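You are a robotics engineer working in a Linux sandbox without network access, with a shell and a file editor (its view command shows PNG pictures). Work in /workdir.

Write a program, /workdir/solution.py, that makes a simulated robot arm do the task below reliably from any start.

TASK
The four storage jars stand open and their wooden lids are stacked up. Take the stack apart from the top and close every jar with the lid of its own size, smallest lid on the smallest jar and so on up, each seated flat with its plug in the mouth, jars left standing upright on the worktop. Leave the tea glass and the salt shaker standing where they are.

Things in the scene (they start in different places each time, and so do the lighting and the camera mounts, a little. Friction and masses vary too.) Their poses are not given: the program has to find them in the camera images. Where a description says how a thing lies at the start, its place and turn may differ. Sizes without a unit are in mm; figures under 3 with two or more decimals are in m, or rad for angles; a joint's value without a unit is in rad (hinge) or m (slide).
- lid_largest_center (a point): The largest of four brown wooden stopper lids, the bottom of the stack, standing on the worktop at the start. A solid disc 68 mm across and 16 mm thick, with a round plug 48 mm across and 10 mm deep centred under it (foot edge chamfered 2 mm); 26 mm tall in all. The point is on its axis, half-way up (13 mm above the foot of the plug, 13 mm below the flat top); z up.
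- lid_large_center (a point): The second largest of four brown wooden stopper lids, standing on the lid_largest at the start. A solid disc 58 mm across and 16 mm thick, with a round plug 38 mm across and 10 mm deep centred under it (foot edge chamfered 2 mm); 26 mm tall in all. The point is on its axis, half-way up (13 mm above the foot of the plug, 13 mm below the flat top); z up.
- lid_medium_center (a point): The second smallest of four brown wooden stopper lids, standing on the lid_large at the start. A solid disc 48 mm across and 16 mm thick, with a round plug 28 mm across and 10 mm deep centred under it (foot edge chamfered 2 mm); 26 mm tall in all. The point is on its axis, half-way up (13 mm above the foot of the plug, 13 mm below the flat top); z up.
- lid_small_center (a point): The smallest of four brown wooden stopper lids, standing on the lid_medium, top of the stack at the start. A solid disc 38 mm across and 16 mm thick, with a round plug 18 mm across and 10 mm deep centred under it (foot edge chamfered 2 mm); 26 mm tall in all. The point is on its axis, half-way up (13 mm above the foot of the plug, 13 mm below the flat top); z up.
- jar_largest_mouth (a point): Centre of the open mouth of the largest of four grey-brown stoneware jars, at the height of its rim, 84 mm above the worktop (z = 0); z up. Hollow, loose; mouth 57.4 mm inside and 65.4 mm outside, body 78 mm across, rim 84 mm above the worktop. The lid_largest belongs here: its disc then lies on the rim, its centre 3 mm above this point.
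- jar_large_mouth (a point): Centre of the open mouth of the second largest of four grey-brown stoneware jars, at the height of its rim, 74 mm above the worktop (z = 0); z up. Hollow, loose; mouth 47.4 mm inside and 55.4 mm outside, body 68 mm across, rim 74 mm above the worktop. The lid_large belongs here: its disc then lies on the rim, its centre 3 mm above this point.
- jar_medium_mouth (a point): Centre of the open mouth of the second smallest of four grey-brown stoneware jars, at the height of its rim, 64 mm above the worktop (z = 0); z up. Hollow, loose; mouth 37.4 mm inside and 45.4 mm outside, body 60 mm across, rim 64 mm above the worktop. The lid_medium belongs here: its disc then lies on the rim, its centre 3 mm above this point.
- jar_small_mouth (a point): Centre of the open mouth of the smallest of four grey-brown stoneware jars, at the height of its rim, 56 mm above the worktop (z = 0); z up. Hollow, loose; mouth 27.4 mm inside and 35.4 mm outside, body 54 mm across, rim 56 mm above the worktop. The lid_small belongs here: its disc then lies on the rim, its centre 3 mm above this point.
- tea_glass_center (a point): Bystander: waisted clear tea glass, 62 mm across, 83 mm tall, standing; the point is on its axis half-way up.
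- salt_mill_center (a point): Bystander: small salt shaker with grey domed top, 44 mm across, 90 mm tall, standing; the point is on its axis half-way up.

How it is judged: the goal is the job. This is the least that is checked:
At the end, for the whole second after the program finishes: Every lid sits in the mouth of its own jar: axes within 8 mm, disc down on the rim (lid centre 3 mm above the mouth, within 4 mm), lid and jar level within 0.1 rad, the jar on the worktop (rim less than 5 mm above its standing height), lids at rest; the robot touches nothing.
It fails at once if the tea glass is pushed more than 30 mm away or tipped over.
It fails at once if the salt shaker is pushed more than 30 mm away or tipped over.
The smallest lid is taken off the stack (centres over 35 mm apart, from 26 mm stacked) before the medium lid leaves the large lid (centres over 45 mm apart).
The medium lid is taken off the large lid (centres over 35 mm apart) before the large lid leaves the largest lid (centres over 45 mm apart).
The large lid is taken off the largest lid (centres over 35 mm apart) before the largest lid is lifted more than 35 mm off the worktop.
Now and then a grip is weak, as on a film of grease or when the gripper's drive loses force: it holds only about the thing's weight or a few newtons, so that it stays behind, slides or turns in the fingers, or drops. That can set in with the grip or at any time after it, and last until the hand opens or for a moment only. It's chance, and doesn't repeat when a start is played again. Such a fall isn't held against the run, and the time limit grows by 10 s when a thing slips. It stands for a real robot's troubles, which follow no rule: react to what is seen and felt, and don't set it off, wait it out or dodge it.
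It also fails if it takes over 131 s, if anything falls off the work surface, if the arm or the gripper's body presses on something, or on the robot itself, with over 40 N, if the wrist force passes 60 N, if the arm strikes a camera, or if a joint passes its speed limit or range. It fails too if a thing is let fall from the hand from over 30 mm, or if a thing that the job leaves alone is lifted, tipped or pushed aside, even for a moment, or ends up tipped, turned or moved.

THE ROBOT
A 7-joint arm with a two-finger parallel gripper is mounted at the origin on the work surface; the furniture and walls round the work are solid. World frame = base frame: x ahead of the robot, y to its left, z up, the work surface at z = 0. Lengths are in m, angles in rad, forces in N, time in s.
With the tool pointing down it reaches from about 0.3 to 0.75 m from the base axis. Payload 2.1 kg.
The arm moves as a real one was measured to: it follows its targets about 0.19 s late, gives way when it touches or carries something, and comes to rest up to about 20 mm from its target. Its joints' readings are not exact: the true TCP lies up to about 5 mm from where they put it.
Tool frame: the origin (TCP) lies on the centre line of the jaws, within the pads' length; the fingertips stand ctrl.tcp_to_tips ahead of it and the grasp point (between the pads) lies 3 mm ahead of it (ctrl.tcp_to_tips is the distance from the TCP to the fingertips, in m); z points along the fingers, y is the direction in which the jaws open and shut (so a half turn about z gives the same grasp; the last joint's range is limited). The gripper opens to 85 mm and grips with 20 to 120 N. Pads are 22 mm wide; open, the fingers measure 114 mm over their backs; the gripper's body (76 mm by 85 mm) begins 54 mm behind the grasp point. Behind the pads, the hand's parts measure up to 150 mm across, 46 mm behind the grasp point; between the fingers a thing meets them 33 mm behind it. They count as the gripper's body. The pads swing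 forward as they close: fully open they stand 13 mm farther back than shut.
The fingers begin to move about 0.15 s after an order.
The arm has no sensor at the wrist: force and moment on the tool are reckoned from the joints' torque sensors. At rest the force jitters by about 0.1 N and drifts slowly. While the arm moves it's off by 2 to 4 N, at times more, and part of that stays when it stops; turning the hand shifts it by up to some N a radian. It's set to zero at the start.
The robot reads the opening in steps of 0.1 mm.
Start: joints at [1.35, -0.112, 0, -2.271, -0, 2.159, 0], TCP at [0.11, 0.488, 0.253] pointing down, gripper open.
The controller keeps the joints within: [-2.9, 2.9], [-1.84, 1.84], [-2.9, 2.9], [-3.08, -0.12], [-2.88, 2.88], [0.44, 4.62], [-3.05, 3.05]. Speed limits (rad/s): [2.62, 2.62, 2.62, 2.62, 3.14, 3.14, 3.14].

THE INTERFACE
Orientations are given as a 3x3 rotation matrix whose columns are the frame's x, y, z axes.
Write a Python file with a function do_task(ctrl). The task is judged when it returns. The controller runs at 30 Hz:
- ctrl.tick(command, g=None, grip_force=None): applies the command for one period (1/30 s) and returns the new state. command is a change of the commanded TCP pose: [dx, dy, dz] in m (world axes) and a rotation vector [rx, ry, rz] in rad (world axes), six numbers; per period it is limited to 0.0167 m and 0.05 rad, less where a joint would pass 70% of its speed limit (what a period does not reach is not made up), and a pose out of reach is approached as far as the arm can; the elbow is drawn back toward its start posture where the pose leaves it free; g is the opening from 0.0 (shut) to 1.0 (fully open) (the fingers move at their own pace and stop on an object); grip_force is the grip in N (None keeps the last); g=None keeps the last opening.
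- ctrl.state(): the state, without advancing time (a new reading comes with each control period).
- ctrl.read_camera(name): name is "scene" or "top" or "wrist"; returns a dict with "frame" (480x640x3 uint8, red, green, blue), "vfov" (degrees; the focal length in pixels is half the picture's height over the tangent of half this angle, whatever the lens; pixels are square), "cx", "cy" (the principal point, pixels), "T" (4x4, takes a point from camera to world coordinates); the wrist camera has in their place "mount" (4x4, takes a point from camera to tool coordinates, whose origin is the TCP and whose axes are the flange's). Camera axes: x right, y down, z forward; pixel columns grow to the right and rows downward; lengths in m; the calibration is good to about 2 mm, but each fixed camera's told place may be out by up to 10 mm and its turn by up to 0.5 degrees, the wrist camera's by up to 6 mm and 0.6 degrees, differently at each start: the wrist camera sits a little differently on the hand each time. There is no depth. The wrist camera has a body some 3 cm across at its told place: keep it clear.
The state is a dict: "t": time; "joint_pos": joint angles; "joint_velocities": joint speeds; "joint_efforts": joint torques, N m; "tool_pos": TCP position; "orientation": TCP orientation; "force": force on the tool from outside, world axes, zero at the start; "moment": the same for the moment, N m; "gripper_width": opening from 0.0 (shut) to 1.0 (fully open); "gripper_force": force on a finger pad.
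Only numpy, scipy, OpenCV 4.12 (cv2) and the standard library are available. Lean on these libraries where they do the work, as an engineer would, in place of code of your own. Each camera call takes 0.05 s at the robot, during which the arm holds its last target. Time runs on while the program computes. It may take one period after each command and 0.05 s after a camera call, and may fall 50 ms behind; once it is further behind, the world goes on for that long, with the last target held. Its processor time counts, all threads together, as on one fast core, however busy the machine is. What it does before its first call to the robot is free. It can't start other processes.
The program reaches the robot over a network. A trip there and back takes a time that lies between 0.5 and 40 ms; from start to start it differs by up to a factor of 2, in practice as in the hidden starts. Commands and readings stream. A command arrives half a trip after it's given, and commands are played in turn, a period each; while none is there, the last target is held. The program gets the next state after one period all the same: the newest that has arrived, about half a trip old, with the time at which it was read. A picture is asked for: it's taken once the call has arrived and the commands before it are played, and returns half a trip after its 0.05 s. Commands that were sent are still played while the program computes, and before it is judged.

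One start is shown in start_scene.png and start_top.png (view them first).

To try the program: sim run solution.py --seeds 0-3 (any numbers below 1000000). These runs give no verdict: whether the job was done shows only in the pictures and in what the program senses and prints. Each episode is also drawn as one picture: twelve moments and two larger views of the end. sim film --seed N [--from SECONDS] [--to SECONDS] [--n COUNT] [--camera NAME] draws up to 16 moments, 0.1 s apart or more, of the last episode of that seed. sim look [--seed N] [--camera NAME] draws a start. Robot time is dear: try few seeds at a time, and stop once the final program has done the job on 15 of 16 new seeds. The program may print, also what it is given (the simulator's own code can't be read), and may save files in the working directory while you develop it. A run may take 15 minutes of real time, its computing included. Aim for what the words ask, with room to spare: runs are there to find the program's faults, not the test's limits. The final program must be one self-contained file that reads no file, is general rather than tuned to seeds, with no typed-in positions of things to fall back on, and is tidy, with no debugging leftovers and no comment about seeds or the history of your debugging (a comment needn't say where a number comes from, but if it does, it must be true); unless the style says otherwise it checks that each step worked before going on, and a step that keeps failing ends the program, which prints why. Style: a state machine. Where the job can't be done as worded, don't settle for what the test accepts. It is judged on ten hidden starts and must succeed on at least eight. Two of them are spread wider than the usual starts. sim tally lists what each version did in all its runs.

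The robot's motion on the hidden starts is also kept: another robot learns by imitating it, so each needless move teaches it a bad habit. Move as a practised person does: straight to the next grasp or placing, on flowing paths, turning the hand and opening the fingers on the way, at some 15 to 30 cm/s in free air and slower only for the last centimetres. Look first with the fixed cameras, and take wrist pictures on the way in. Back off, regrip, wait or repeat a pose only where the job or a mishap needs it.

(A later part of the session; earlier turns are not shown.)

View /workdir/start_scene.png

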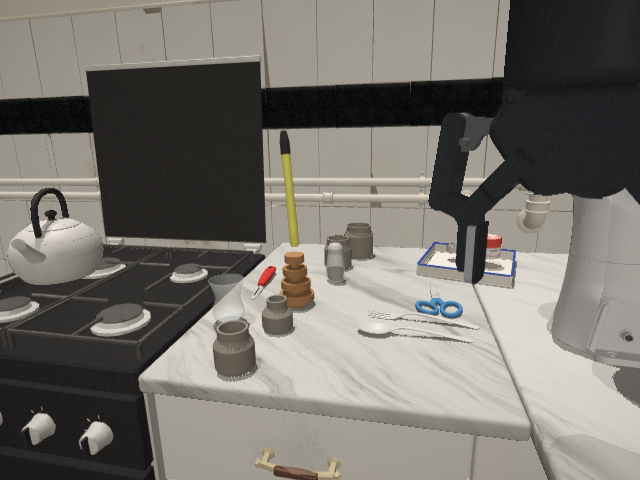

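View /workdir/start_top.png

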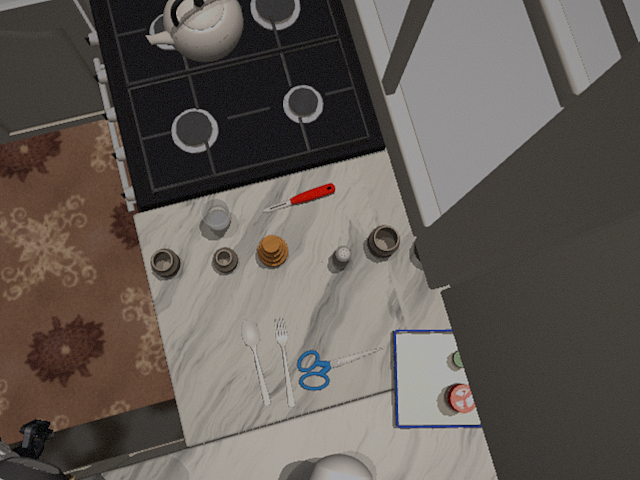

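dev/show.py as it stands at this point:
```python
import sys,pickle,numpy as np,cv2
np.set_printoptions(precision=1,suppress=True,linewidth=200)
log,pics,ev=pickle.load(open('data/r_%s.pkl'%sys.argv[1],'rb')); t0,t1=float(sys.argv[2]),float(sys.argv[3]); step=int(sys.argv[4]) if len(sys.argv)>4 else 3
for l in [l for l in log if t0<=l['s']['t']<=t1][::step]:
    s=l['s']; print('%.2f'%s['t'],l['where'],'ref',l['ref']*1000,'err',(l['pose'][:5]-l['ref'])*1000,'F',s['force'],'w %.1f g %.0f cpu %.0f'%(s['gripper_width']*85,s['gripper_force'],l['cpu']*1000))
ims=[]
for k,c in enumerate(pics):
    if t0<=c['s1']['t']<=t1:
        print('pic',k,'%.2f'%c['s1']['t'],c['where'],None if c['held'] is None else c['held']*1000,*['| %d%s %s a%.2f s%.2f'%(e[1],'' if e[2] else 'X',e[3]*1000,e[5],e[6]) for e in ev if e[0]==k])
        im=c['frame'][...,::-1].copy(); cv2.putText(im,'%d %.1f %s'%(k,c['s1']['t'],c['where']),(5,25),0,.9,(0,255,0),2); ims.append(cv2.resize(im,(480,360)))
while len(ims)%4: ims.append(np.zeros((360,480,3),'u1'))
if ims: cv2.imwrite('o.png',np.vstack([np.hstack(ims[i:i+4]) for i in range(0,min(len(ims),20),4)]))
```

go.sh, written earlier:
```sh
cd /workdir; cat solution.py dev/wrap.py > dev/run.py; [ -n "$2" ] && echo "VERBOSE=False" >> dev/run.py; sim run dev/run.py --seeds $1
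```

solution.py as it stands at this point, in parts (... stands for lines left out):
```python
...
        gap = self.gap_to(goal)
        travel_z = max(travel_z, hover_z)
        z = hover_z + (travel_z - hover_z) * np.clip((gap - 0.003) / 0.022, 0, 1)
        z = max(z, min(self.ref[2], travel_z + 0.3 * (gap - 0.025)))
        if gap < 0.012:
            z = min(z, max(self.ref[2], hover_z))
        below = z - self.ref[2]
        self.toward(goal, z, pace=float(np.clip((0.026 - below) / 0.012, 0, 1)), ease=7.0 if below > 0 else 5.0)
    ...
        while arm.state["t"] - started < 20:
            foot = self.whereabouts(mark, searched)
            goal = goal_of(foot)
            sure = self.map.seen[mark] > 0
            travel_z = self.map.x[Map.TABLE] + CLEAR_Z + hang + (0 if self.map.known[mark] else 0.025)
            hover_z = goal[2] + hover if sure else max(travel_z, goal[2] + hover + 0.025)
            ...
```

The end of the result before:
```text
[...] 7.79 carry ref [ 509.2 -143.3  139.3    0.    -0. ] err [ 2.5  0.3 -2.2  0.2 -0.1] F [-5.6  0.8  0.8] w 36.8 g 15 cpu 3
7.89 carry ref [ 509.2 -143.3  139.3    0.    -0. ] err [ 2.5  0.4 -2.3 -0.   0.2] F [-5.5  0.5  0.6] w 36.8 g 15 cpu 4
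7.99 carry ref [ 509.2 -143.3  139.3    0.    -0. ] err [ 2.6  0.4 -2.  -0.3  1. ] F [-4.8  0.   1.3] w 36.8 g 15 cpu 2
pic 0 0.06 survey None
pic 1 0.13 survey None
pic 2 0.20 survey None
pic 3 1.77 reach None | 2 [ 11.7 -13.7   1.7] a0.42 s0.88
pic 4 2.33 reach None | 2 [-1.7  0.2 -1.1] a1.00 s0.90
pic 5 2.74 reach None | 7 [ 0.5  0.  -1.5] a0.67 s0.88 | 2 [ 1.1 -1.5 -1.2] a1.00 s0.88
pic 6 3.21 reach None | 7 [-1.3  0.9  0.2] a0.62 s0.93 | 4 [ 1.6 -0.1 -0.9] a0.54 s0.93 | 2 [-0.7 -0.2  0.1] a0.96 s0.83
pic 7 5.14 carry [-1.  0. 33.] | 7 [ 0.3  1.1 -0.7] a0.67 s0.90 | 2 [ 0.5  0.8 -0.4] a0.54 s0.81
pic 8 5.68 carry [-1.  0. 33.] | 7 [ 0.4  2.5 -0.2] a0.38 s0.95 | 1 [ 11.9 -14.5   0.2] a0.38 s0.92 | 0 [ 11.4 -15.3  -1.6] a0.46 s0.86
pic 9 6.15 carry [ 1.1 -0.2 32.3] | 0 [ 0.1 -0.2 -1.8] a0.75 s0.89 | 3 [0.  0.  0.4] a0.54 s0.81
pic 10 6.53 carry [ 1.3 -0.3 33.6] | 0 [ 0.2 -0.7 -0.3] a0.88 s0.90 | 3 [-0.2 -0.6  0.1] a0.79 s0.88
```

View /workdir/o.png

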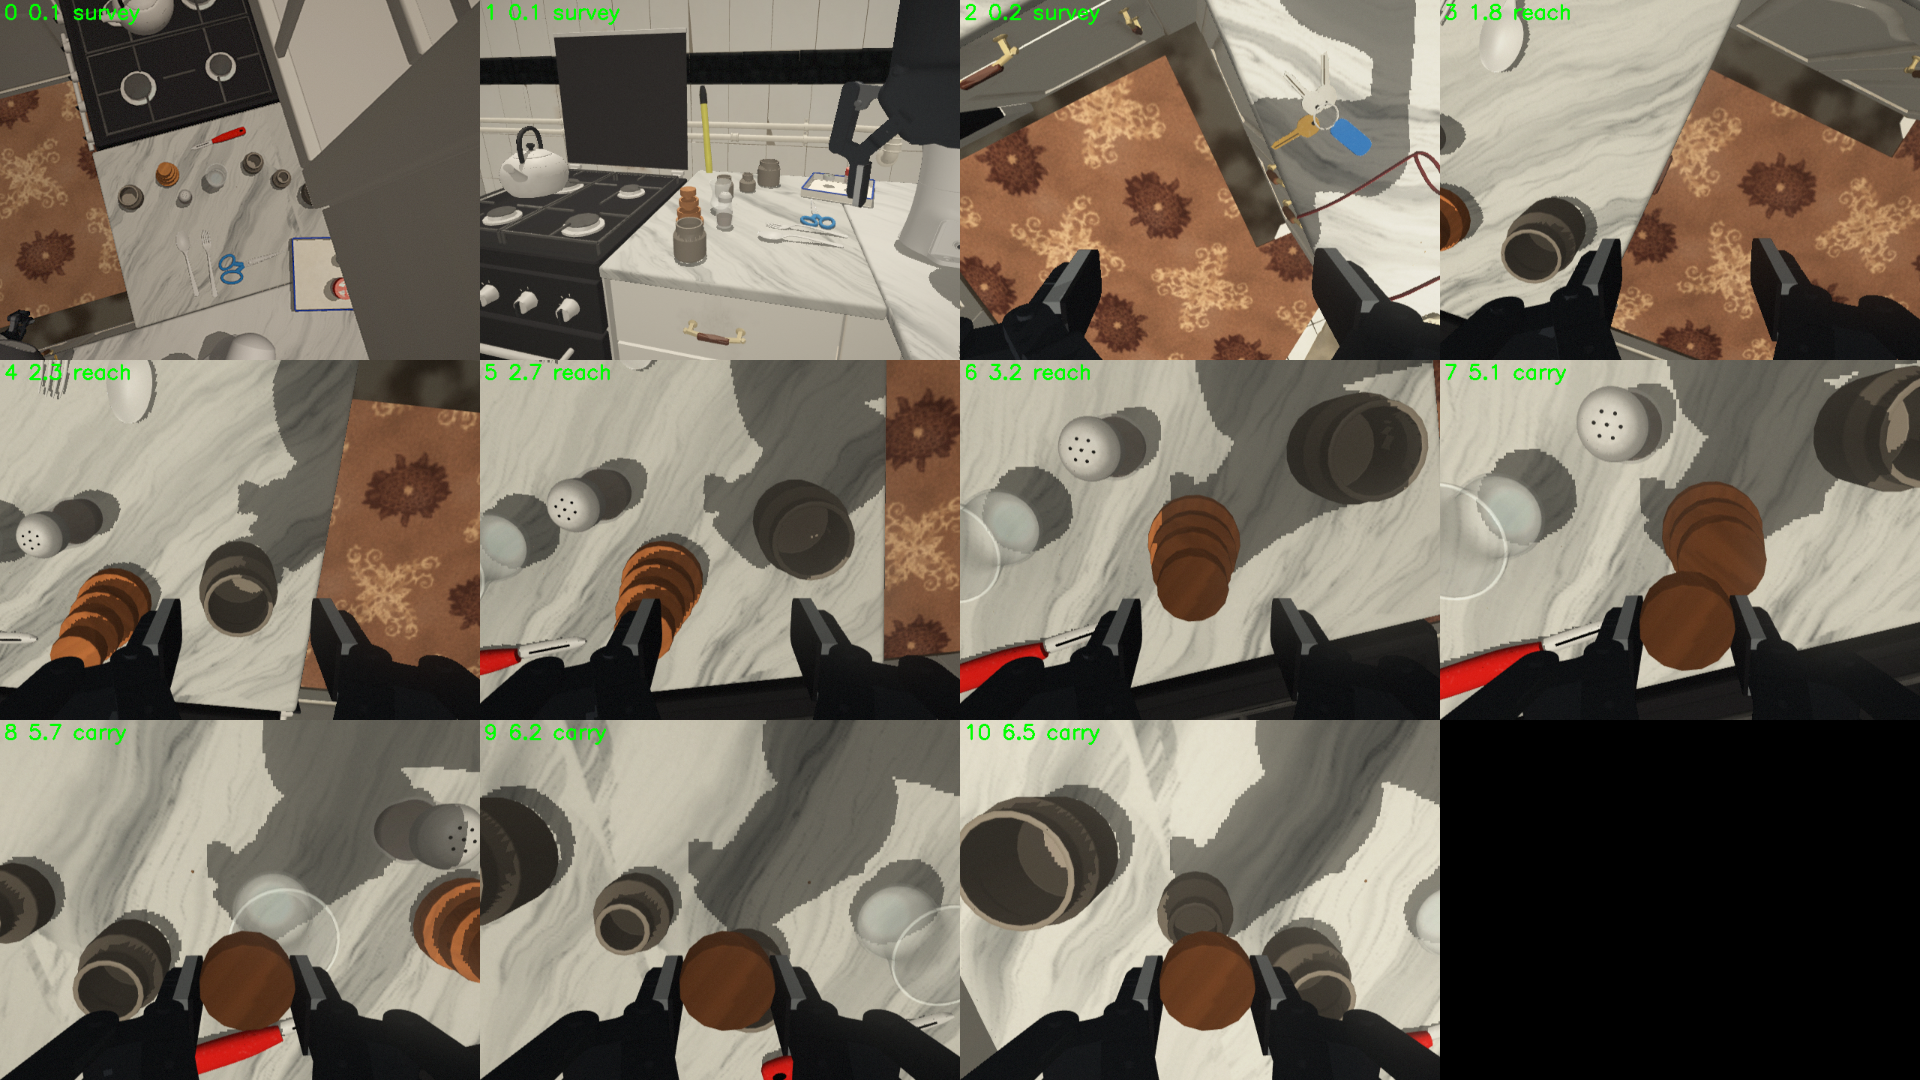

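```bash
cd /workdir; python3 - <<'E'
s=open('solution.py').read()
s=s.replace("""        z = max(z, min(self.ref[2], travel_z + 0.3 * (gap - 0.025)))
        if gap < 0.012:
""","""        if gap > 0.025:
            z = np.clip(self.ref[2], travel_z, travel_z + 0.3 * (gap - 0.025))
        elif gap < 0.012:
""")
s=s.replace("sure = self.map.seen[mark] > 0","sure = self.map.known[mark] and self.map.doubt(mark) < 0.006")
open('solution.py','w').write(s)
E
bash dev/go.sh 1; python3 dev/show.py 29076 5 20
```

View /workdir/o.png

```text
seed 1: ran (28.72 s, 0.05 s of it while the program computed)
  peaks (forces smoothed over 0.04 s; joint_speed as a share of its limit): {'wrist_N': 9.24, 'joint_speed': 0.22}
  printed:
       0.2 reach stance [0. 0.]
       3.2 grasp stance [0. 0.]
       4.2 carry stance [0. 0.]
       6.5 seat stance [0. 0.]
      7.5 s  seat: height -5.7 lag -0.5 force 2.4 off 3.7 held [-0.6 -0.4 35.2]
       7.5 release stance [0. 0.]
       7.7 reach stance [0. 0.]
      8.2 s  check [ 2.7 -0.4 -2.6] arc 1.00 support 97
      8.2 s  small jar closed
       9.9 grasp stance [0. 0.]
       10.9 carry stance [0. 0.]
       13.1 seat stance [0. 0.]
     13.8 s  seat: height -0.7 lag 0.8 force 5.1 off 3.7 held [-1.8 -0.1 28.6]
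       13.8 release stance [0. 0.]
       14.0 reach stance [0. 0.]
     14.5 s  check [ 4.3 -0.3 -2. ] arc 0.92 support 81
     14.5 s  medium jar closed
       16.3 grasp stance [0. 0.]
       17.3 carry stance [0. 0.]
       19.4 seat stance [0. 0.]
     20.0 s  seat: height 1.7 lag 1.9 force 8.7 off 0.8 held [-2.6 -0.2 27.6]
       20.0 release stance [0. 0.]
       20.2 reach stance [0. 0.]
     20.8 s  check [ 2.2 -3.9 -0.4] arc 0.92 support 88
     20.8 s  large jar closed
       21.9 grasp stance [0. 0.]
       22.9 carry stance [0. 0.]
       25.8 seat stance [-0.32  0.  ]
     26.5 s  seat: height 1.0 lag 0.9 force 5.8 off 3.8 held [-2.3 -0.1 24.1]
       26.5 release stance [-0.32  0.  ]
       26.7 withdraw stance [-0.32  0.  ]
     27.3 s  check [ 4.7 -2.3 -1.9] arc 0.96 support 102
     27.3 s  largest jar closed
    cal [-0.6, -3.6, 2.0, 4.5, -1.2, -0.5, 3.2, -3.1, -29.8, -54.1, 0.0] wall [202, 269, 634, 119, 517]
    key 29076
seed 1 drawn, picture: /workdir/pics/film_20_1.png
1 run
5.00 carry ref [518.1  56.9 146.7   0.   -0. ] err [11.5 65.8  1.5 -4.9  9.3] F [-7.   0.8 -0. ] w 36.0 g 40 cpu 6
5.10 carry ref [515.5  29.1 146.8   0.   -0. ] err [10.5 69.2  4.3 -7.1  7.3] F [-4.1  2.9  0.7] w 36.0 g 40 cpu 4
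5.20 carry ref [512.9   1.2 146.8   0.   -0. ] err [ 7.9 73.3  4.1 -5.   1.4] F [-4.9  3.2 -0. ] w 36.0 g 40 cpu 3
5.30 carry ref [510.3 -26.7 146.8   0.   -0. ] err [ 5.  75.7  2.5 -2.6 -6.3] F [-6.7  2.5  0.4] w 36.0 g 40 cpu 2
5.47 carry ref [508.8 -54.6 146.9   0.   -0. ] err [  2.   76.6   1.   -1.4 -12.7] F [-5.7  1.5 -1.4] w 36.0 g 40 cpu 75
5.58 carry ref [509.6 -82.5 147.1   0.   -0. ] err [ -4.2  57.6   0.3  -4.  -16.6] F [-6.5 -0.   0.5] w 36.0 g 40 cpu 6
5.67 carry ref [ 510.2 -106.4  147.2    0.    -0. ] err [ -6.7  63.1   0.8  -2.9 -15.9] F [-5.6  3.8  0.4] w 36.0 g 40 cpu 0
5.78 carry ref [ 510.8 -124.4  146.6    0.    -0. ] err [ -8.1  62.4   1.9   2.6 -12. ] F [-5.6  2.7 -0.8] w 36.8 g 14 cpu 4
5.94 carry ref [ 510.9 -135.4  136.5    0.    -0. ] err [-10.8  35.3  14.    7.2  -2.8] F [-5.9 -0.4 -0.1] w 36.9 g 14 cpu 13
6.04 carry ref [ 510.9 -139.7  122.5    0.    -0. ] err [-11.7  20.1  29.3   5.9   0.8] F [-5.2  0.8  0.3] w 36.9 g 14 cpu 2
6.14 carry ref [ 510.9 -141.4  112.3    0.    -0. ] err [-10.6  10.2  38.1   5.4   4.8] F [-7.1  1.2  0.4] w 36.9 g 14 cpu 4
6.32 carry ref [ 510.9 -142.3  106.3    0.    -0. ] err [-5.6  1.2 26.7  3.7  8.1] F [-6.2  1.9  0.6] w 36.9 g 14 cpu 2
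6.42 carry ref [ 511.  -142.8  102.8    0.    -0. ] err [-3.9  0.2 16.4  4.1  0.6] F [-5.8  1.5 -0.5] w 36.9 g 14 cpu 3
6.52 seat ref [ 511.  -143.    99.7    0.    -0. ] err [-2.   0.5  8.8  4.4 -5.4] F [-5.8  1.1  0.2] w 36.9 g 14 cpu 0
6.62 seat ref [ 511.  -143.1   94.7    0.    -0. ] err [ 0.2  0.8  6.4  4.1 -7.8] F [-5.7  1.4  0.1] w 36.9 g 14 cpu 3
6.72 seat ref [ 511.  -143.1   89.7    0.    -0. ] err [ 1.8  0.5  7.2  3.3 -7.1] F [-6.2  1.2  0. ] w 36.9 g 14 cpu 3
6.82 seat ref [ 511.  -143.1   84.7    0.    -0. ] err [ 2.6 -0.2  9.6  2.2 -4. ] F [-5.5  2.5  0.3] w 36.9 g 14 cpu 0
6.92 seat ref [ 511.  -143.1   79.7    0.    -0. ] err [ 3.1 -1.2 11.8  1.1 -1.2] F [-5.3  1.4  0.2] w 36.9 g 14 cpu 2
7.02 seat ref [ 511.  -143.1   76.9    0.    -0. ] err [ 3.3 -1.8 10.9  0.4  0.2] F [-4.9  0.   0.5] w 36.9 g 14 cpu 0
7.12 seat ref [ 511.  -143.1   75.7    0.    -0. ] err [ 3.4 -1.8  7.4  0.1  0.4] F [-6.7  1.   0.8] w 36.9 g 14 cpu 2
7.22 seat ref [ 511.  -143.1   75.3    0.    -0. ] err [ 3.4 -1.4  3.1  0.8 -0.3] F [-5.9  0.8  1.9] w 36.9 g 13 cpu 2
7.32 seat ref [ 511.  -143.1   75.1    0.    -0. ] err [ 3.6 -0.7  0.3  1.8  0.4] F [-6.7  0.6  2.5] w 36.9 g 14 cpu 0
7.42 seat ref [ 511.  -143.1   75.1    0.    -0. ] err [ 3.6 -0.6 -0.5  1.3  2.1] F [-6.7  0.4  2.4] w 36.9 g 14 cpu 0
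7.52 release ref [ 511.  -143.1   74.3    0.    -0. ] err [ 3.6 -0.6 -0.2  0.4  3.4] F [-7.   0.9  2.9] w 36.9 g 14 cpu 3
7.62 release ref [ 511.  -143.1   73.8    0.    -0. ] err [ 3.4 -0.5 -0.  -0.3  4.2] F [-6.3  1.1  1.8] w 36.9 g 14 cpu 0
7.72 reach ref [ 511.  -143.1   77.4    0.    -0. ] err [ 2.4  0.  -4.6 -0.7  3. ] F [-5.3  1.   1.6] w 49.3 g 0 cpu 4
7.82 reach ref [ 511.  -143.1   93.1    0.    -0. ] err [  0.8   0.9 -21.7  -0.6   0.9] F [-5.5  0.6  1. ] w 50.0 g 0 cpu 2
7.92 reach ref [ 511.1 -142.1  111.6    0.    -0. ] err [ -0.1   0.5 -41.   -0.4  -0.2] F [-6.   0.1 -0.6] w 50.0 g 0 cpu 2
8.02 reach ref [ 511.6 -132.5  121.3    0.    -0. ] err [  0.6  -9.6 -48.1   3.1   4.1] F [-5.2  0.8 -2. ] w 50.0 g 0 cpu 4
8.12 reach ref [ 512.6 -113.3  125.7    0.    -0. ] err [  2.  -29.8 -42.7   7.4  12.7] F [-6.7  0.4 -1.1] w 50.0 g 0 cpu 0
8.28 reach ref [514.  -86.2 127.7   0.   -0. ] err [  2.3 -49.  -17.3   5.2  16. ] F [-6.  0.  1.] w 50.0 g 0 cpu 12
8.38 reach ref [515.6 -58.2 128.6   0.   -0. ] err [  2.7 -65.7  -3.6   4.1  18.8] F [-5.6  1.1  0.2] w 50.0 g 0 cpu 0
8.55 reach ref [517.1 -30.2 129.    0.   -0. ] err [  1.7 -78.4   4.1   1.4  17.4] F [-6.2 -0.3  1.8] w 64.8 g 0 cpu 41
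8.65 reach ref [518.6  -2.3 129.2   0.   -0. ] err [ -0.3 -64.    5.4   2.4   8.6] F [-5.1  0.2  0.1] w 65.0 g 0 cpu 11
8.75 reach ref [520.1  25.7 129.3   0.   -0. ] err [ -2.9 -68.4   3.    4.3   1.9] F [-6.6  0.9  0. ] w 65.0 g 0 cpu 3
8.85 reach ref [521.6  53.6 129.3   0.   -0. ] err [ -5.5 -73.2   1.    2.9  -3.5] F [-5.8  1.1  0.3] w 65.0 g 0 cpu 2
8.95 reach ref [523.1  81.6 129.3   0.   -0. ] err [ -7.1 -75.8   0.5   1.3  -4.8] F [-6.5  0.8 -0.7] w 65.0 g 0 cpu 3
9.12 reach ref [524.7 109.5 129.4   0.   -0. ] err [ -9.5 -76.7   0.6   0.8  -4.8] F [-6.3  0.7  0.6] w 65.0 g 0 cpu 50
9.22 reach ref [526.2 136.7 129.5   0.   -0. ] err [-12.1 -57.4   2.9   3.1   2. ] F [-5.4  2.2 -0.4] w 65.0 g 0 cpu 14
9.32 reach ref [527.4 158.6 129.5   0.   -0. ] err [-12.9 -61.5   4.    2.8   5.1] F [-6.6  0.5  0.5] w 65.0 g 0 cpu 3
9.43 reach ref [528.3 174.6 127.8   0.   -0. ] err [-11.1 -59.5   6.3  -0.4   5.7] F [-6.2 -1.5 -0.5] w 65.0 g 0 cpu 0
9.59 reach ref [528.6 182.4 120.8   0.   -0. ] err [ -5.3 -31.4  12.2  -1.2   3.6] F [-5.3  2.2  0.4] w 65.0 g 0 cpu 13
9.69 reach ref [528.8 185.3 114.1   0.   -0. ] err [ -3.1 -17.7  16.3   0.6   1.4] F [-5.2  2.3  1.2] w 65.0 g 0 cpu 3
9.87 reach ref [529.  186.3 109.9   0.   -0. ] err [-1.5 -8.3 16.3  0.4 -1.1] F [-6.2  1.1 -0.4] w 65.0 g 0 cpu 43
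9.97 grasp ref [529.2 186.5 104.3   0.   -0. ] err [ -1.6  -1.1  10.8  -1.1 -14.3] F [-5.7  0.4 -1.3] w 65.0 g 0 cpu 0
10.07 grasp ref [529.3 186.6  97.3   0.   -0. ] err [ -1.7  -0.8  13.2  -1.9 -20.7] F [-5.2  0.9  0.6] w 65.0 g 0 cpu 0
10.17 grasp ref [529.4 186.7  90.3   0.   -0. ] err [ -1.4  -0.6  17.   -2.2 -22.4] F [-4.9  0.8  1.6] w 65.0 g 0 cpu 4
10.27 grasp ref [529.4 186.7  86.5   0.   -0. ] err [ -0.1   0.1  17.3  -2.1 -17.8] F [-6.   0.3  0.8] w 65.0 g 0 cpu 0
10.37 grasp ref [529.4 186.7  85.    0.   -0. ] err [  1.6   1.2  13.9  -1.7 -12. ] F [-5.   0.9  1.1] w 65.0 g 0 cpu 0
10.47 grasp ref [529.4 186.7  84.4   0.   -0. ] err [ 2.7  1.9  8.2 -1.2 -8.3] F [-4.9  2.3  0.6] w 65.0 g 0 cpu 0
10.57 grasp ref [529.4 186.7  84.1   0.   -0. ] err [ 2.8  1.9  2.6 -0.8 -6.7] F [-6.   1.3 -0.2] w 65.0 g 0 cpu 2
10.67 grasp ref [529.4 186.7  84.    0.   -0. ] err [ 2.5  1.5 -1.3 -1.  -5.7] F [-5.6  1.1  0.1] w 65.0 g 0 cpu 3
10.77 grasp ref [529.4 186.7  84.    0.   -0. ] err [ 2.1  1.  -2.7 -1.3 -4. ] F [-5.5  0.4  0.3] w 52.0 g 0 cpu 0
10.87 grasp ref [529.4 186.7  84.    0.   -0. ] err [ 2.7  1.  -2.3 -1.3 -0.5] F [-4.8  2.   0.8] w 46.1 g 41 cpu 2
10.97 carry ref [529.4 186.7  88.    0.   -0. ] err [ 2.8  0.9 -6.1 -1.1  0.4] F [-5.2  2.1 -0.2] w 46.1 g 41 cpu 1
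11.07 carry ref [529.4 186.7 104.    0.   -0. ] err [  2.3   0.7 -22.6  -0.8   0.4] F [-4.6  2.1  0.7] w 46.1 g 41 cpu 2
11.17 carry ref [529.4 186.7 123.6   0.   -0. ] err [  2.5   0.8 -42.   -0.6   1.1] F [-5.   1.  -0.3] w 46.8 g 24 cpu 4
11.27 carry ref [530.2 180.3 135.4   0.   -0. ] err [  3.1   7.5 -50.3  -0.4   7.1] F [-5.9  1.1 -2.8] w 46.8 g 23 cpu 0
11.37 carry ref [532.2 164.5 140.7   0.   -0. ] err [  3.   23.5 -44.9  -0.6  15.2] F [-4.8  1.6 -0.5] w 46.8 g 23 cpu 3
11.47 carry ref [535.3 139.3 143.1   0.   -0. ] err [ -0.1  46.3 -30.1  -3.1  17.9] F [-4.9  1.9 -1.1] w 46.8 g 23 cpu 0
11.63 carry ref [538.8 111.5 144.2   0.   -0. ] err [-2.1 57.5 -2.2 -4.6 20.8] F [-6.4  2.2  0.3] w 46.8 g 23 cpu 13
11.73 carry ref [542.3  83.7 144.6   0.   -0. ] err [-3.9 67.6  6.8 -5.6 22.1] F [-5.1  3.1 -0.8] w 46.8 g 23 cpu 3
11.83 carry ref [545.7  56.  144.8   0.   -0. ] err [-6.5 75.1  8.5 -4.6 17.8] F [-5.4  1.2  1.5] w 46.8 g 23 cpu 0
11.93 carry ref [549.2  28.2 144.9   0.   -0. ] err [-9.2 76.9  5.6 -3.4  8. ] F [-6.4  2.1  0.5] w 46.8 g 23 cpu 1
12.11 carry ref [552.2   0.3 145.    0.   -0. ] err [-9.9 52.4  1.  -4.8 -4.7] F [-5.7  0.2 -1.4] w 46.8 g 23 cpu 17
12.21 carry ref [554.8 -24.3 145.1   0.   -0. ] err [-11.1  55.6   0.8  -6.8  -5.6] F [-5.1  1.7  0. ] w 46.8 g 23 cpu 0
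12.31 carry ref [556.9 -43.1 145.1   0.   -0. ] err [-12.4  57.6   0.9  -3.1  -5.8] F [-5.5  2.2 -0.4] w 46.8 g 23 cpu 4
12.47 carry ref [558.2 -54.7 137.1   0.   -0. ] err [-12.2  36.6   9.7   1.2  -2.8] F [-5.4  1.3 -0.5] w 46.8 g 23 cpu 11
12.57 carry ref [558.6 -58.7 123.2   0.   -0. ] err [-10.9  22.4  24.1  -0.7   0.1] F [-7.   2.4  0.3] w 46.8 g 23 cpu 2
12.68 carry ref [558.8 -60.3 113.5   0.   -0. ] err [-9.3 12.  32.4 -0.8  0.1] F [-5.7  1.6  1.6] w 46.8 g 23 cpu 0
12.84 carry ref [559.  -60.7 107.9   0.   -0. ] err [ -7.4   2.5  24.9   1.1 -11.5] F [-5.3  1.   0.5] w 46.8 g 23 cpu 3
12.94 carry ref [559.1 -60.7 104.5   0.   -0. ] err [ -6.    0.9  16.6   2.1 -17.2] F [-6.2  2.   0.6] w 46.8 g 23 cpu 3
13.04 carry ref [559.1 -60.7 102.6   0.   -0. ] err [ -3.9   0.2   9.    2.5 -17.3] F [-5.7  1.9  0.2] w 46.8 g 23 cpu 0
13.14 seat ref [559.1 -60.7  98.9   0.   -0. ] err [ -1.6  -0.4   5.6   2.3 -13.9] F [-6.3  0.6 -0.1] w 46.8 g 23 cpu 0
13.24 seat ref [559.1 -60.7  93.9   0.   -0. ] err [  0.1  -0.8   6.4   1.9 -10.5] F [-5.4  1.8 -0.1] w 46.8 g 23 cpu 3
13.34 seat ref [559.1 -60.7  88.9   0.   -0. ] err [ 1.2 -0.8  9.4  1.5 -6.9] F [-5.5  1.   0.9] w 46.8 g 23 cpu 4
13.44 seat ref [559.1 -60.7  83.9   0.   -0. ] err [ 2.3 -0.6 12.7  1.1 -3. ] F [-5.6  2.2  0.5] w 46.8 g 23 cpu 2
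13.54 seat ref [559.1 -60.7  79.8   0.   -0. ] err [ 3.2 -0.5 13.7  0.8 -0.1] F [-5.4  1.4  0.5] w 46.8 g 23 cpu 3
13.64 seat ref [559.1 -60.7  78.1   0.   -0. ] err [ 3.6 -0.5 10.9  0.6  0.9] F [-5.7  0.7  0. ] w 46.8 g 23 cpu 0
13.74 seat ref [559.1 -60.7  77.4   0.   -0. ] err [ 3.5 -0.5  6.4  0.5  0.5] F [-6.1  1.7  2.1] w 46.8 g 23 cpu 4
13.84 release ref [559.1 -60.7  78.6   0.   -0. ] err [ 3.9 -0.4  2.9  0.5  2.1] F [-6.1  1.6  3.5] w 46.2 g 41 cpu 3
13.94 release ref [559.1 -60.7  79.5   0.   -0. ] err [ 4.1 -0.5  1.9  0.1  2.9] F [-6.5  1.7  4. ] w 46.2 g 41 cpu 3
14.04 reach ref [559.1 -60.7  81.3   0.   -0. ] err [ 3.5 -0.4 -0.5 -0.3  2. ] F [-5.3  1.1  0.6] w 58.9 g 0 cpu 13
14.14 reach ref [559.1 -60.7  93.8   0.   -0. ] err [  1.7  -0.  -14.5  -0.3  -0.6] F [-5.5  1.3  0.5] w 60.0 g 0 cpu 7
14.24 reach ref [559.  -59.7 111.3   0.   -0. ] err [  0.7  -0.7 -33.   -0.1  -2.3] F [-4.2  1.7  0.3] w 60.0 g 0 cpu 4
14.34 reach ref [557.9 -50.2 119.8   0.   -0. ] err [  2.2 -10.  -40.6   0.   -0.7] F [-6.8  0.1 -1.4] w 60.0 g 0 cpu 4
14.44 reach ref [555.6 -31.1 123.7   0.   -0. ] err [  7.1 -29.  -37.9   0.3   9.9] F [-7.   0.6 -2.4] w 60.0 g 0 cpu 3
14.54 reach ref [552.5  -4.1 125.4   0.   -0. ] err [ 12.1 -53.2 -27.2   4.   17.6] F [-5.4  0.5 -0.8] w 60.0 g 0 cpu 0
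14.78 reach ref [549.2  23.7 126.2   0.   -0. ] err [ 13.5 -47.5   1.5   7.3  19.3] F [-5.1  0.6  0.6] w 60.0 g 0 cpu 14
14.88 reach ref [545.9  51.5 126.5   0.   -0. ] err [ 14.  -60.1   5.1   9.   17.9] F [-5.8 -0.2  0.2] w 60.0 g 0 cpu 5
14.98 reach ref [542.6  79.4 126.7   0.   -0. ] err [ 12.8 -72.7   4.5   5.9  11.4] F [-4.9 -2.6 -0. ] w 72.7 g 0 cpu 0
15.08 reach ref [539.4 107.2 126.7   0.   -0. ] err [ 10.8 -78.2   1.8   2.7   3.2] F [-6.3 -1.2 -0.3] w 75.0 g 0 cpu 2
15.26 reach ref [536.1 134.5 126.7   0.   -0. ] err [  5.2 -54.6  -1.    3.9  -4.5] F [-5.3  2.5 -1.1] w 75.0 g 0 cpu 15
15.36 reach ref [533.5 157.1 126.7   0.   -0. ] err [  4.1 -54.7  -1.    6.5  -4.6] F [-4.4  0.3  1. ] w 75.0 g 0 cpu 3
15.53 reach ref [531.6 173.7 125.4   0.   -0. ] err [  2.4 -53.9   0.4   3.4  -4.2] F [-5.6  1.7 -0.4] w 75.0 g 0 cpu 59
15.62 reach ref [530.7 181.9 113.4   0.   -0. ] err [ -3.2 -31.9  13.6   0.   -1.3] F [-6.5  1.3 -0.3] w 75.0 g 0 cpu 14
15.72 reach ref [530.4 185.1  98.6   0.   -0. ] err [ -5.4 -21.9  29.6  -0.    0.7] F [-6.9  1.3  0.4] w 75.0 g 0 cpu 2
15.82 reach ref [530.2 186.4  89.1   0.   -0. ] err [ -6.7 -13.2  38.4  -0.8   1.6] F [-6.6  1.3  1.2] w 75.0 g 0 cpu 2
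15.99 reach ref [530.2 186.8  83.7   0.   -0. ] err [-8.5 -7.5 37.  -1.4 -7. ] F [-6.6  0.8  1.2] w 75.0 g 0 cpu 42
16.09 reach ref [530.3 186.9  80.6   0.   -0. ] err [ -8.1  -2.8  19.   -2.3 -18.7] F [-5.5  0.1  0.5] w 75.0 g 0 cpu 0
16.19 reach ref [530.3 187.   78.8   0.   -0. ] err [ -6.2  -1.7   9.8  -2.5 -20.9] F [-6.7  1.   0.3] w 75.0 g 0 cpu 3
16.29 grasp ref [530.3 187.   76.4   0.   -0. ] err [ -3.3  -0.2   4.4  -2.1 -17.1] F [-6.   0.9  0.2] w 75.0 g 0 cpu 3
16.39 grasp ref [530.3 187.   69.4   0.   -0. ] err [ -0.9   0.7   6.8  -2.  -12.7] F [-6.4  0.4 -0.2] w 75.0 g 0 cpu 3
16.49 grasp ref [530.3 187.   62.5   0.   -0. ] err [ 0.8  0.9 11.8 -2.1 -8.7] F [-6.4  1.3  0.4] w 75.0 g 0 cpu 1
16.59 grasp ref [530.3 187.   58.8   0.   -0. ] err [ 1.9  0.9 14.3 -1.7 -4.2] F [-6.4  1.4  1.4] w 75.0 g 0 cpu 3
16.69 grasp ref [530.3 187.   57.3   0.   -0. ] err [ 2.9  1.1 12.9 -1.  -0.4] F [-6.2  0.1  1.3] w 75.0 g 0 cpu 3
16.79 grasp ref [530.3 187.   56.8   0.   -0. ] err [ 3.1  1.2  8.6 -0.5  1. ] F [-5.7  0.1  0.2] w 75.0 g 0 cpu 2
16.89 grasp ref [530.3 187.   56.5   0.   -0. ] err [ 2.8  1.1  3.7 -0.2  0.2] F [-5.8  0.3  0. ] w 75.0 g 0 cpu 2
16.99 grasp ref [530.3 187.   56.5   0.   -0. ] err [ 2.3  0.9 -0.1 -0.1 -0.9] F [-6.4  0.3  0.7] w 75.0 g 0 cpu 3
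17.09 grasp ref [530.3 187.   56.4   0.   -0. ] err [ 2.2  0.7 -1.9 -0.  -1.1] F [-5.8  0.8  0.6] w 66.9 g 0 cpu 2
17.19 grasp ref [530.3 187.   56.4   0.   -0. ] err [ 2.4  0.6 -2.1  0.1 -0.4] F [-5.3  2.7 -0. ] w 56.1 g 42 cpu 0
17.29 carry ref [530.3 187.   57.7   0.   -0. ] err [ 3.   0.9 -2.3  0.5  2.4] F [-6.2  1.   0. ] w 56.1 g 42 cpu 4
17.39 carry ref [530.3 187.   69.7   0.   -0. ] err [  2.3   0.5 -14.9   0.6   1.3] F [-5.2  1.1  1.1] w 56.1 g 43 cpu 3
17.49 carry ref [530.3 187.   89.7   0.   -0. ] err [  2.3   0.5 -34.9   0.8   1.7] F [-5.   1.2 -1.3] w 56.1 g 42 cpu 2
17.59 carry ref [530.3 187.  109.7   0.   -0. ] err [  2.9   0.7 -53.8   0.9   3.7] F [-5.2  1.4 -1.9] w 56.1 g 42 cpu 3
17.69 carry ref [529.7 187.9 127.8   0.   -0. ] err [  5.9   0.4 -64.8   0.8  12.5] F [-6.   1.4 -3.7] w 56.1 g 42 cpu 2
17.79 carry ref [524.7 196.1 136.9   0.   -0. ] err [ 12.   -8.2 -58.6   0.6  15.9] F [-5.5  1.3 -1.2] w 56.1 g 42 cpu 4
17.89 carry ref [514.5 212.4 141.    0.   -0. ] err [ 21.5 -25.7 -40.2   0.5  15.6] F [-5.5  1.4 -1.1] w 56.1 g 42 cpu 3
18.07 carry ref [500.1 235.5 142.8   0.   -0. ] err [ 33.5 -47.8 -17.7   3.   16.3] F [-5.3  0.3  0.8] w 56.1 g 42 cpu 50
18.17 carry ref [486.9 256.7 143.5   0.   -0. ] err [ 35.7 -51.5   9.1   6.9  18.2] F [-5.7 -0.3  0.5] w 56.1 g 42 cpu 4
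18.27 carry ref [476.8 273.  143.8   0.   -0. ] err [ 36.2 -53.3  11.7   7.6  15.9] F [-5.6 -0.7 -0.1] w 56.1 g 42 cpu 0
18.43 carry ref [470.1 283.4 137.7   0.   -0. ] err [ 28.7 -45.1  14.    6.1   5.4] F [-6.2  1.  -1.3] w 56.1 g 42 cpu 66
18.53 carry ref [467.3 287.2 128.    0.   -0. ] err [  5.9 -17.3  17.    7.6 -11.1] F [-5.6  1.3 -0.1] w 56.1 g 42 cpu 6
18.71 carry ref [466.3 288.7 120.4   0.   -0. ] err [ -1.9  -8.7  22.5   7.3 -15.7] F [-5.4  0.4  0. ] w 56.1 g 42 cpu 63
18.81 carry ref [466.1 289.4 115.5   0.   -0. ] err [ -6.4  -4.1  20.8   1.2 -14.2] F [-5.3  0.9  0.3] w 56.1 g 42 cpu 4
18.91 carry ref [466.  289.7 112.6   0.   -0. ] err [ -6.   -3.8  18.1  -1.2 -12.8] F [-5.4 -0.4  0.2] w 56.1 g 42 cpu 2
19.01 carry ref [466.  289.8 111.    0.   -0. ] err [ -4.7  -2.6  12.8  -3.1 -10. ] F [-6.3  0.2 -0.4] w 56.1 g 42 cpu 0
19.11 carry ref [466.  289.8 110.    0.   -0. ] err [-3.8 -1.4  6.5 -4.1 -9. ] F [-5.7  0.7 -0.5] w 56.1 g 42 cpu 1
19.21 carry ref [466.  289.8 109.5   0.   -0. ] err [-3.5 -0.7  1.1 -4.5 -9.4] F [-5.8  1.  -0.2] w 56.1 g 42 cpu 3
19.31 carry ref [466.  289.8 109.1   0.   -0. ] err [-3.2 -0.3 -2.  -4.5 -9.1] F [-4.5  1.2 -0.9] w 56.1 g 42 cpu 4
19.41 seat ref [466.  289.8 107.6   0.   -0. ] err [-2.9 -0.1 -1.4 -4.2 -7.6] F [-4.8  0.3 -0.7] w 56.1 g 42 cpu 0
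19.51 seat ref [466.  289.8 102.6   0.   -0. ] err [-2.3  0.2  3.9 -3.9 -5.6] F [-5.6  0.  -0.2] w 56.1 g 42 cpu 3
19.61 seat ref [466.  289.8  97.6   0.   -0. ] err [-1.7  0.5  9.3 -3.6 -3.7] F [-6.1  0.5 -0.2] w 56.1 g 42 cpu 3
19.71 seat ref [466.  289.8  92.6   0.   -0. ] err [-1.2  0.7 13.9 -3.5 -1.6] F [-6.7  0.2 -0.2] w 56.1 g 42 cpu 2
19.81 seat ref [466.  289.8  88.5   0.   -0. ] err [-0.8  0.8 15.6 -3.5 -0.3] F [-6.5  0.2  0. ] w 56.1 g 42 cpu 2
19.91 seat ref [466.  289.8  86.8   0.   -0. ] err [-0.6  0.9 12.8 -3.6 -0.5] F [-5.1  2.1  0.9] w 56.1 g 42 cpu 4
pic 8 5.44 carry [-1.4 -0.1 34.7] | 7 [0.1 2.4 0.2] a0.33 s0.97 | 1 [ 11.5 -14.1   1.5] a0.38 s0.90 | 0 [ 11.4 -15.1  -1.2] a0.46 s0.82
pic 9 5.88 carry [-0.7 -0.2 35.2] | 0 [ 0.2 -0.3 -1.6] a0.71 s0.87 | 3 [0.  0.  0.6] a0.54 s0.85
pic 10 6.25 carry [-0.4 -0.4 35.3] | 1 [-2.1 -1.9  4.4] a0.33 s0.89 | 0 [ 0.2 -0.5 -0.9] a0.83 s0.88 | 3 [ 0.1 -0.6 -0.7] a0.75 s0.86
pic 11 8.22 reach None | 3 [0.1 0.  0.4] a0.54 s0.81
pic 12 8.52 reach None | 1 [ 0.3 -1.  -0.7] a0.58 s0.85 | 3 [-0.2 -0.6  0.9] a0.50 s0.85
pic 13 9.09 reach None | 7 [ 0.3 -0.2 -0.4] a0.42 s0.93 | 1 [ 0.1 -2.1 -0.1] a0.33 s0.86
pic 14 9.49 reach None | 7 [-0.3 -0.6  0. ] a0.67 s0.92 | 2 [0.1 0.1 0.1] a0.46 s0.88
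pic 15 9.83 reach None | 7 [-0.1 -0.  -0.4] a0.62 s0.91 | 5 [ 1.1 -0.4 -1.2] a0.50 s0.92 | 2 [-0.1  0.4  0.1] a0.54 s0.83
pic 16 11.57 carry [-3.   0.  31.3] | 7 [ 0.4  0.1 -0.3] a0.58 s0.84 | 2 [-0.   0.1  0.1] a0.58 s0.76
pic 17 12.01 carry [-3.   0.  31.3] | 7 [-0.1 -0.7  0.1] a0.62 s0.92 | 6 [ 1.5 -0.1 -0.8] a0.54 s0.94 | 1 [-0.2 -1.3  0.7] a0.46 s0.85
pic 18 12.41 carry [-1.5 -0.4 30. ] | 7 [-0.1  3.5 -0.9] a0.46 s0.92 | 1 [-0.   1.  -0.5] a0.62 s0.85
pic 19 12.78 carry [-1.6 -0.2 29.2] | 1 [-0.3  0.6  1.2] a0.67 s0.85 | 3 [0.  0.7 1.7] a0.46 s0.87
pic 20 14.62 reach None
pic 21 14.72 reach None
pic 22 15.16 reach None | 7 [-0.1  2.1 -1.4] a0.50 s0.89
pic 23 15.49 reach None | 7 [ 0.3 -2.3  0.2] a0.62 s0.91 | 6 [ 0.4  0.2 -0.9] a0.42 s0.90 | 2 [ 0.1 -1.1  1. ] a0.46 s0.87
pic 24 15.96 reach None | 7 [ 0.2 -0.8  0.6] a0.62 s0.92 | 6 [ 0.2  0.4 -0.5] a0.54 s0.94 | 2 [-0.2 -0.1  0.8] a0.58 s0.78
pic 25 18.03 carry [-3.1  0.  30.2] | 7 [ 0.3  0.6 -1. ] a0.58 s0.85 | 2 [-0.4  0.5 -1.4] a0.67 s0.81
pic 26 18.40 carry [-3.1  0.  30.2] | 7 [ 1.6 -1.7 -0.4] a0.46 s0.91 | 2 [ 0.7 -0.7 -0.2] a1.00 s0.87
pic 27 18.68 carry [-2.3 -0.4 29.9] | 2 [ 0.1 -0.1  0.9] a0.67 s0.87
```

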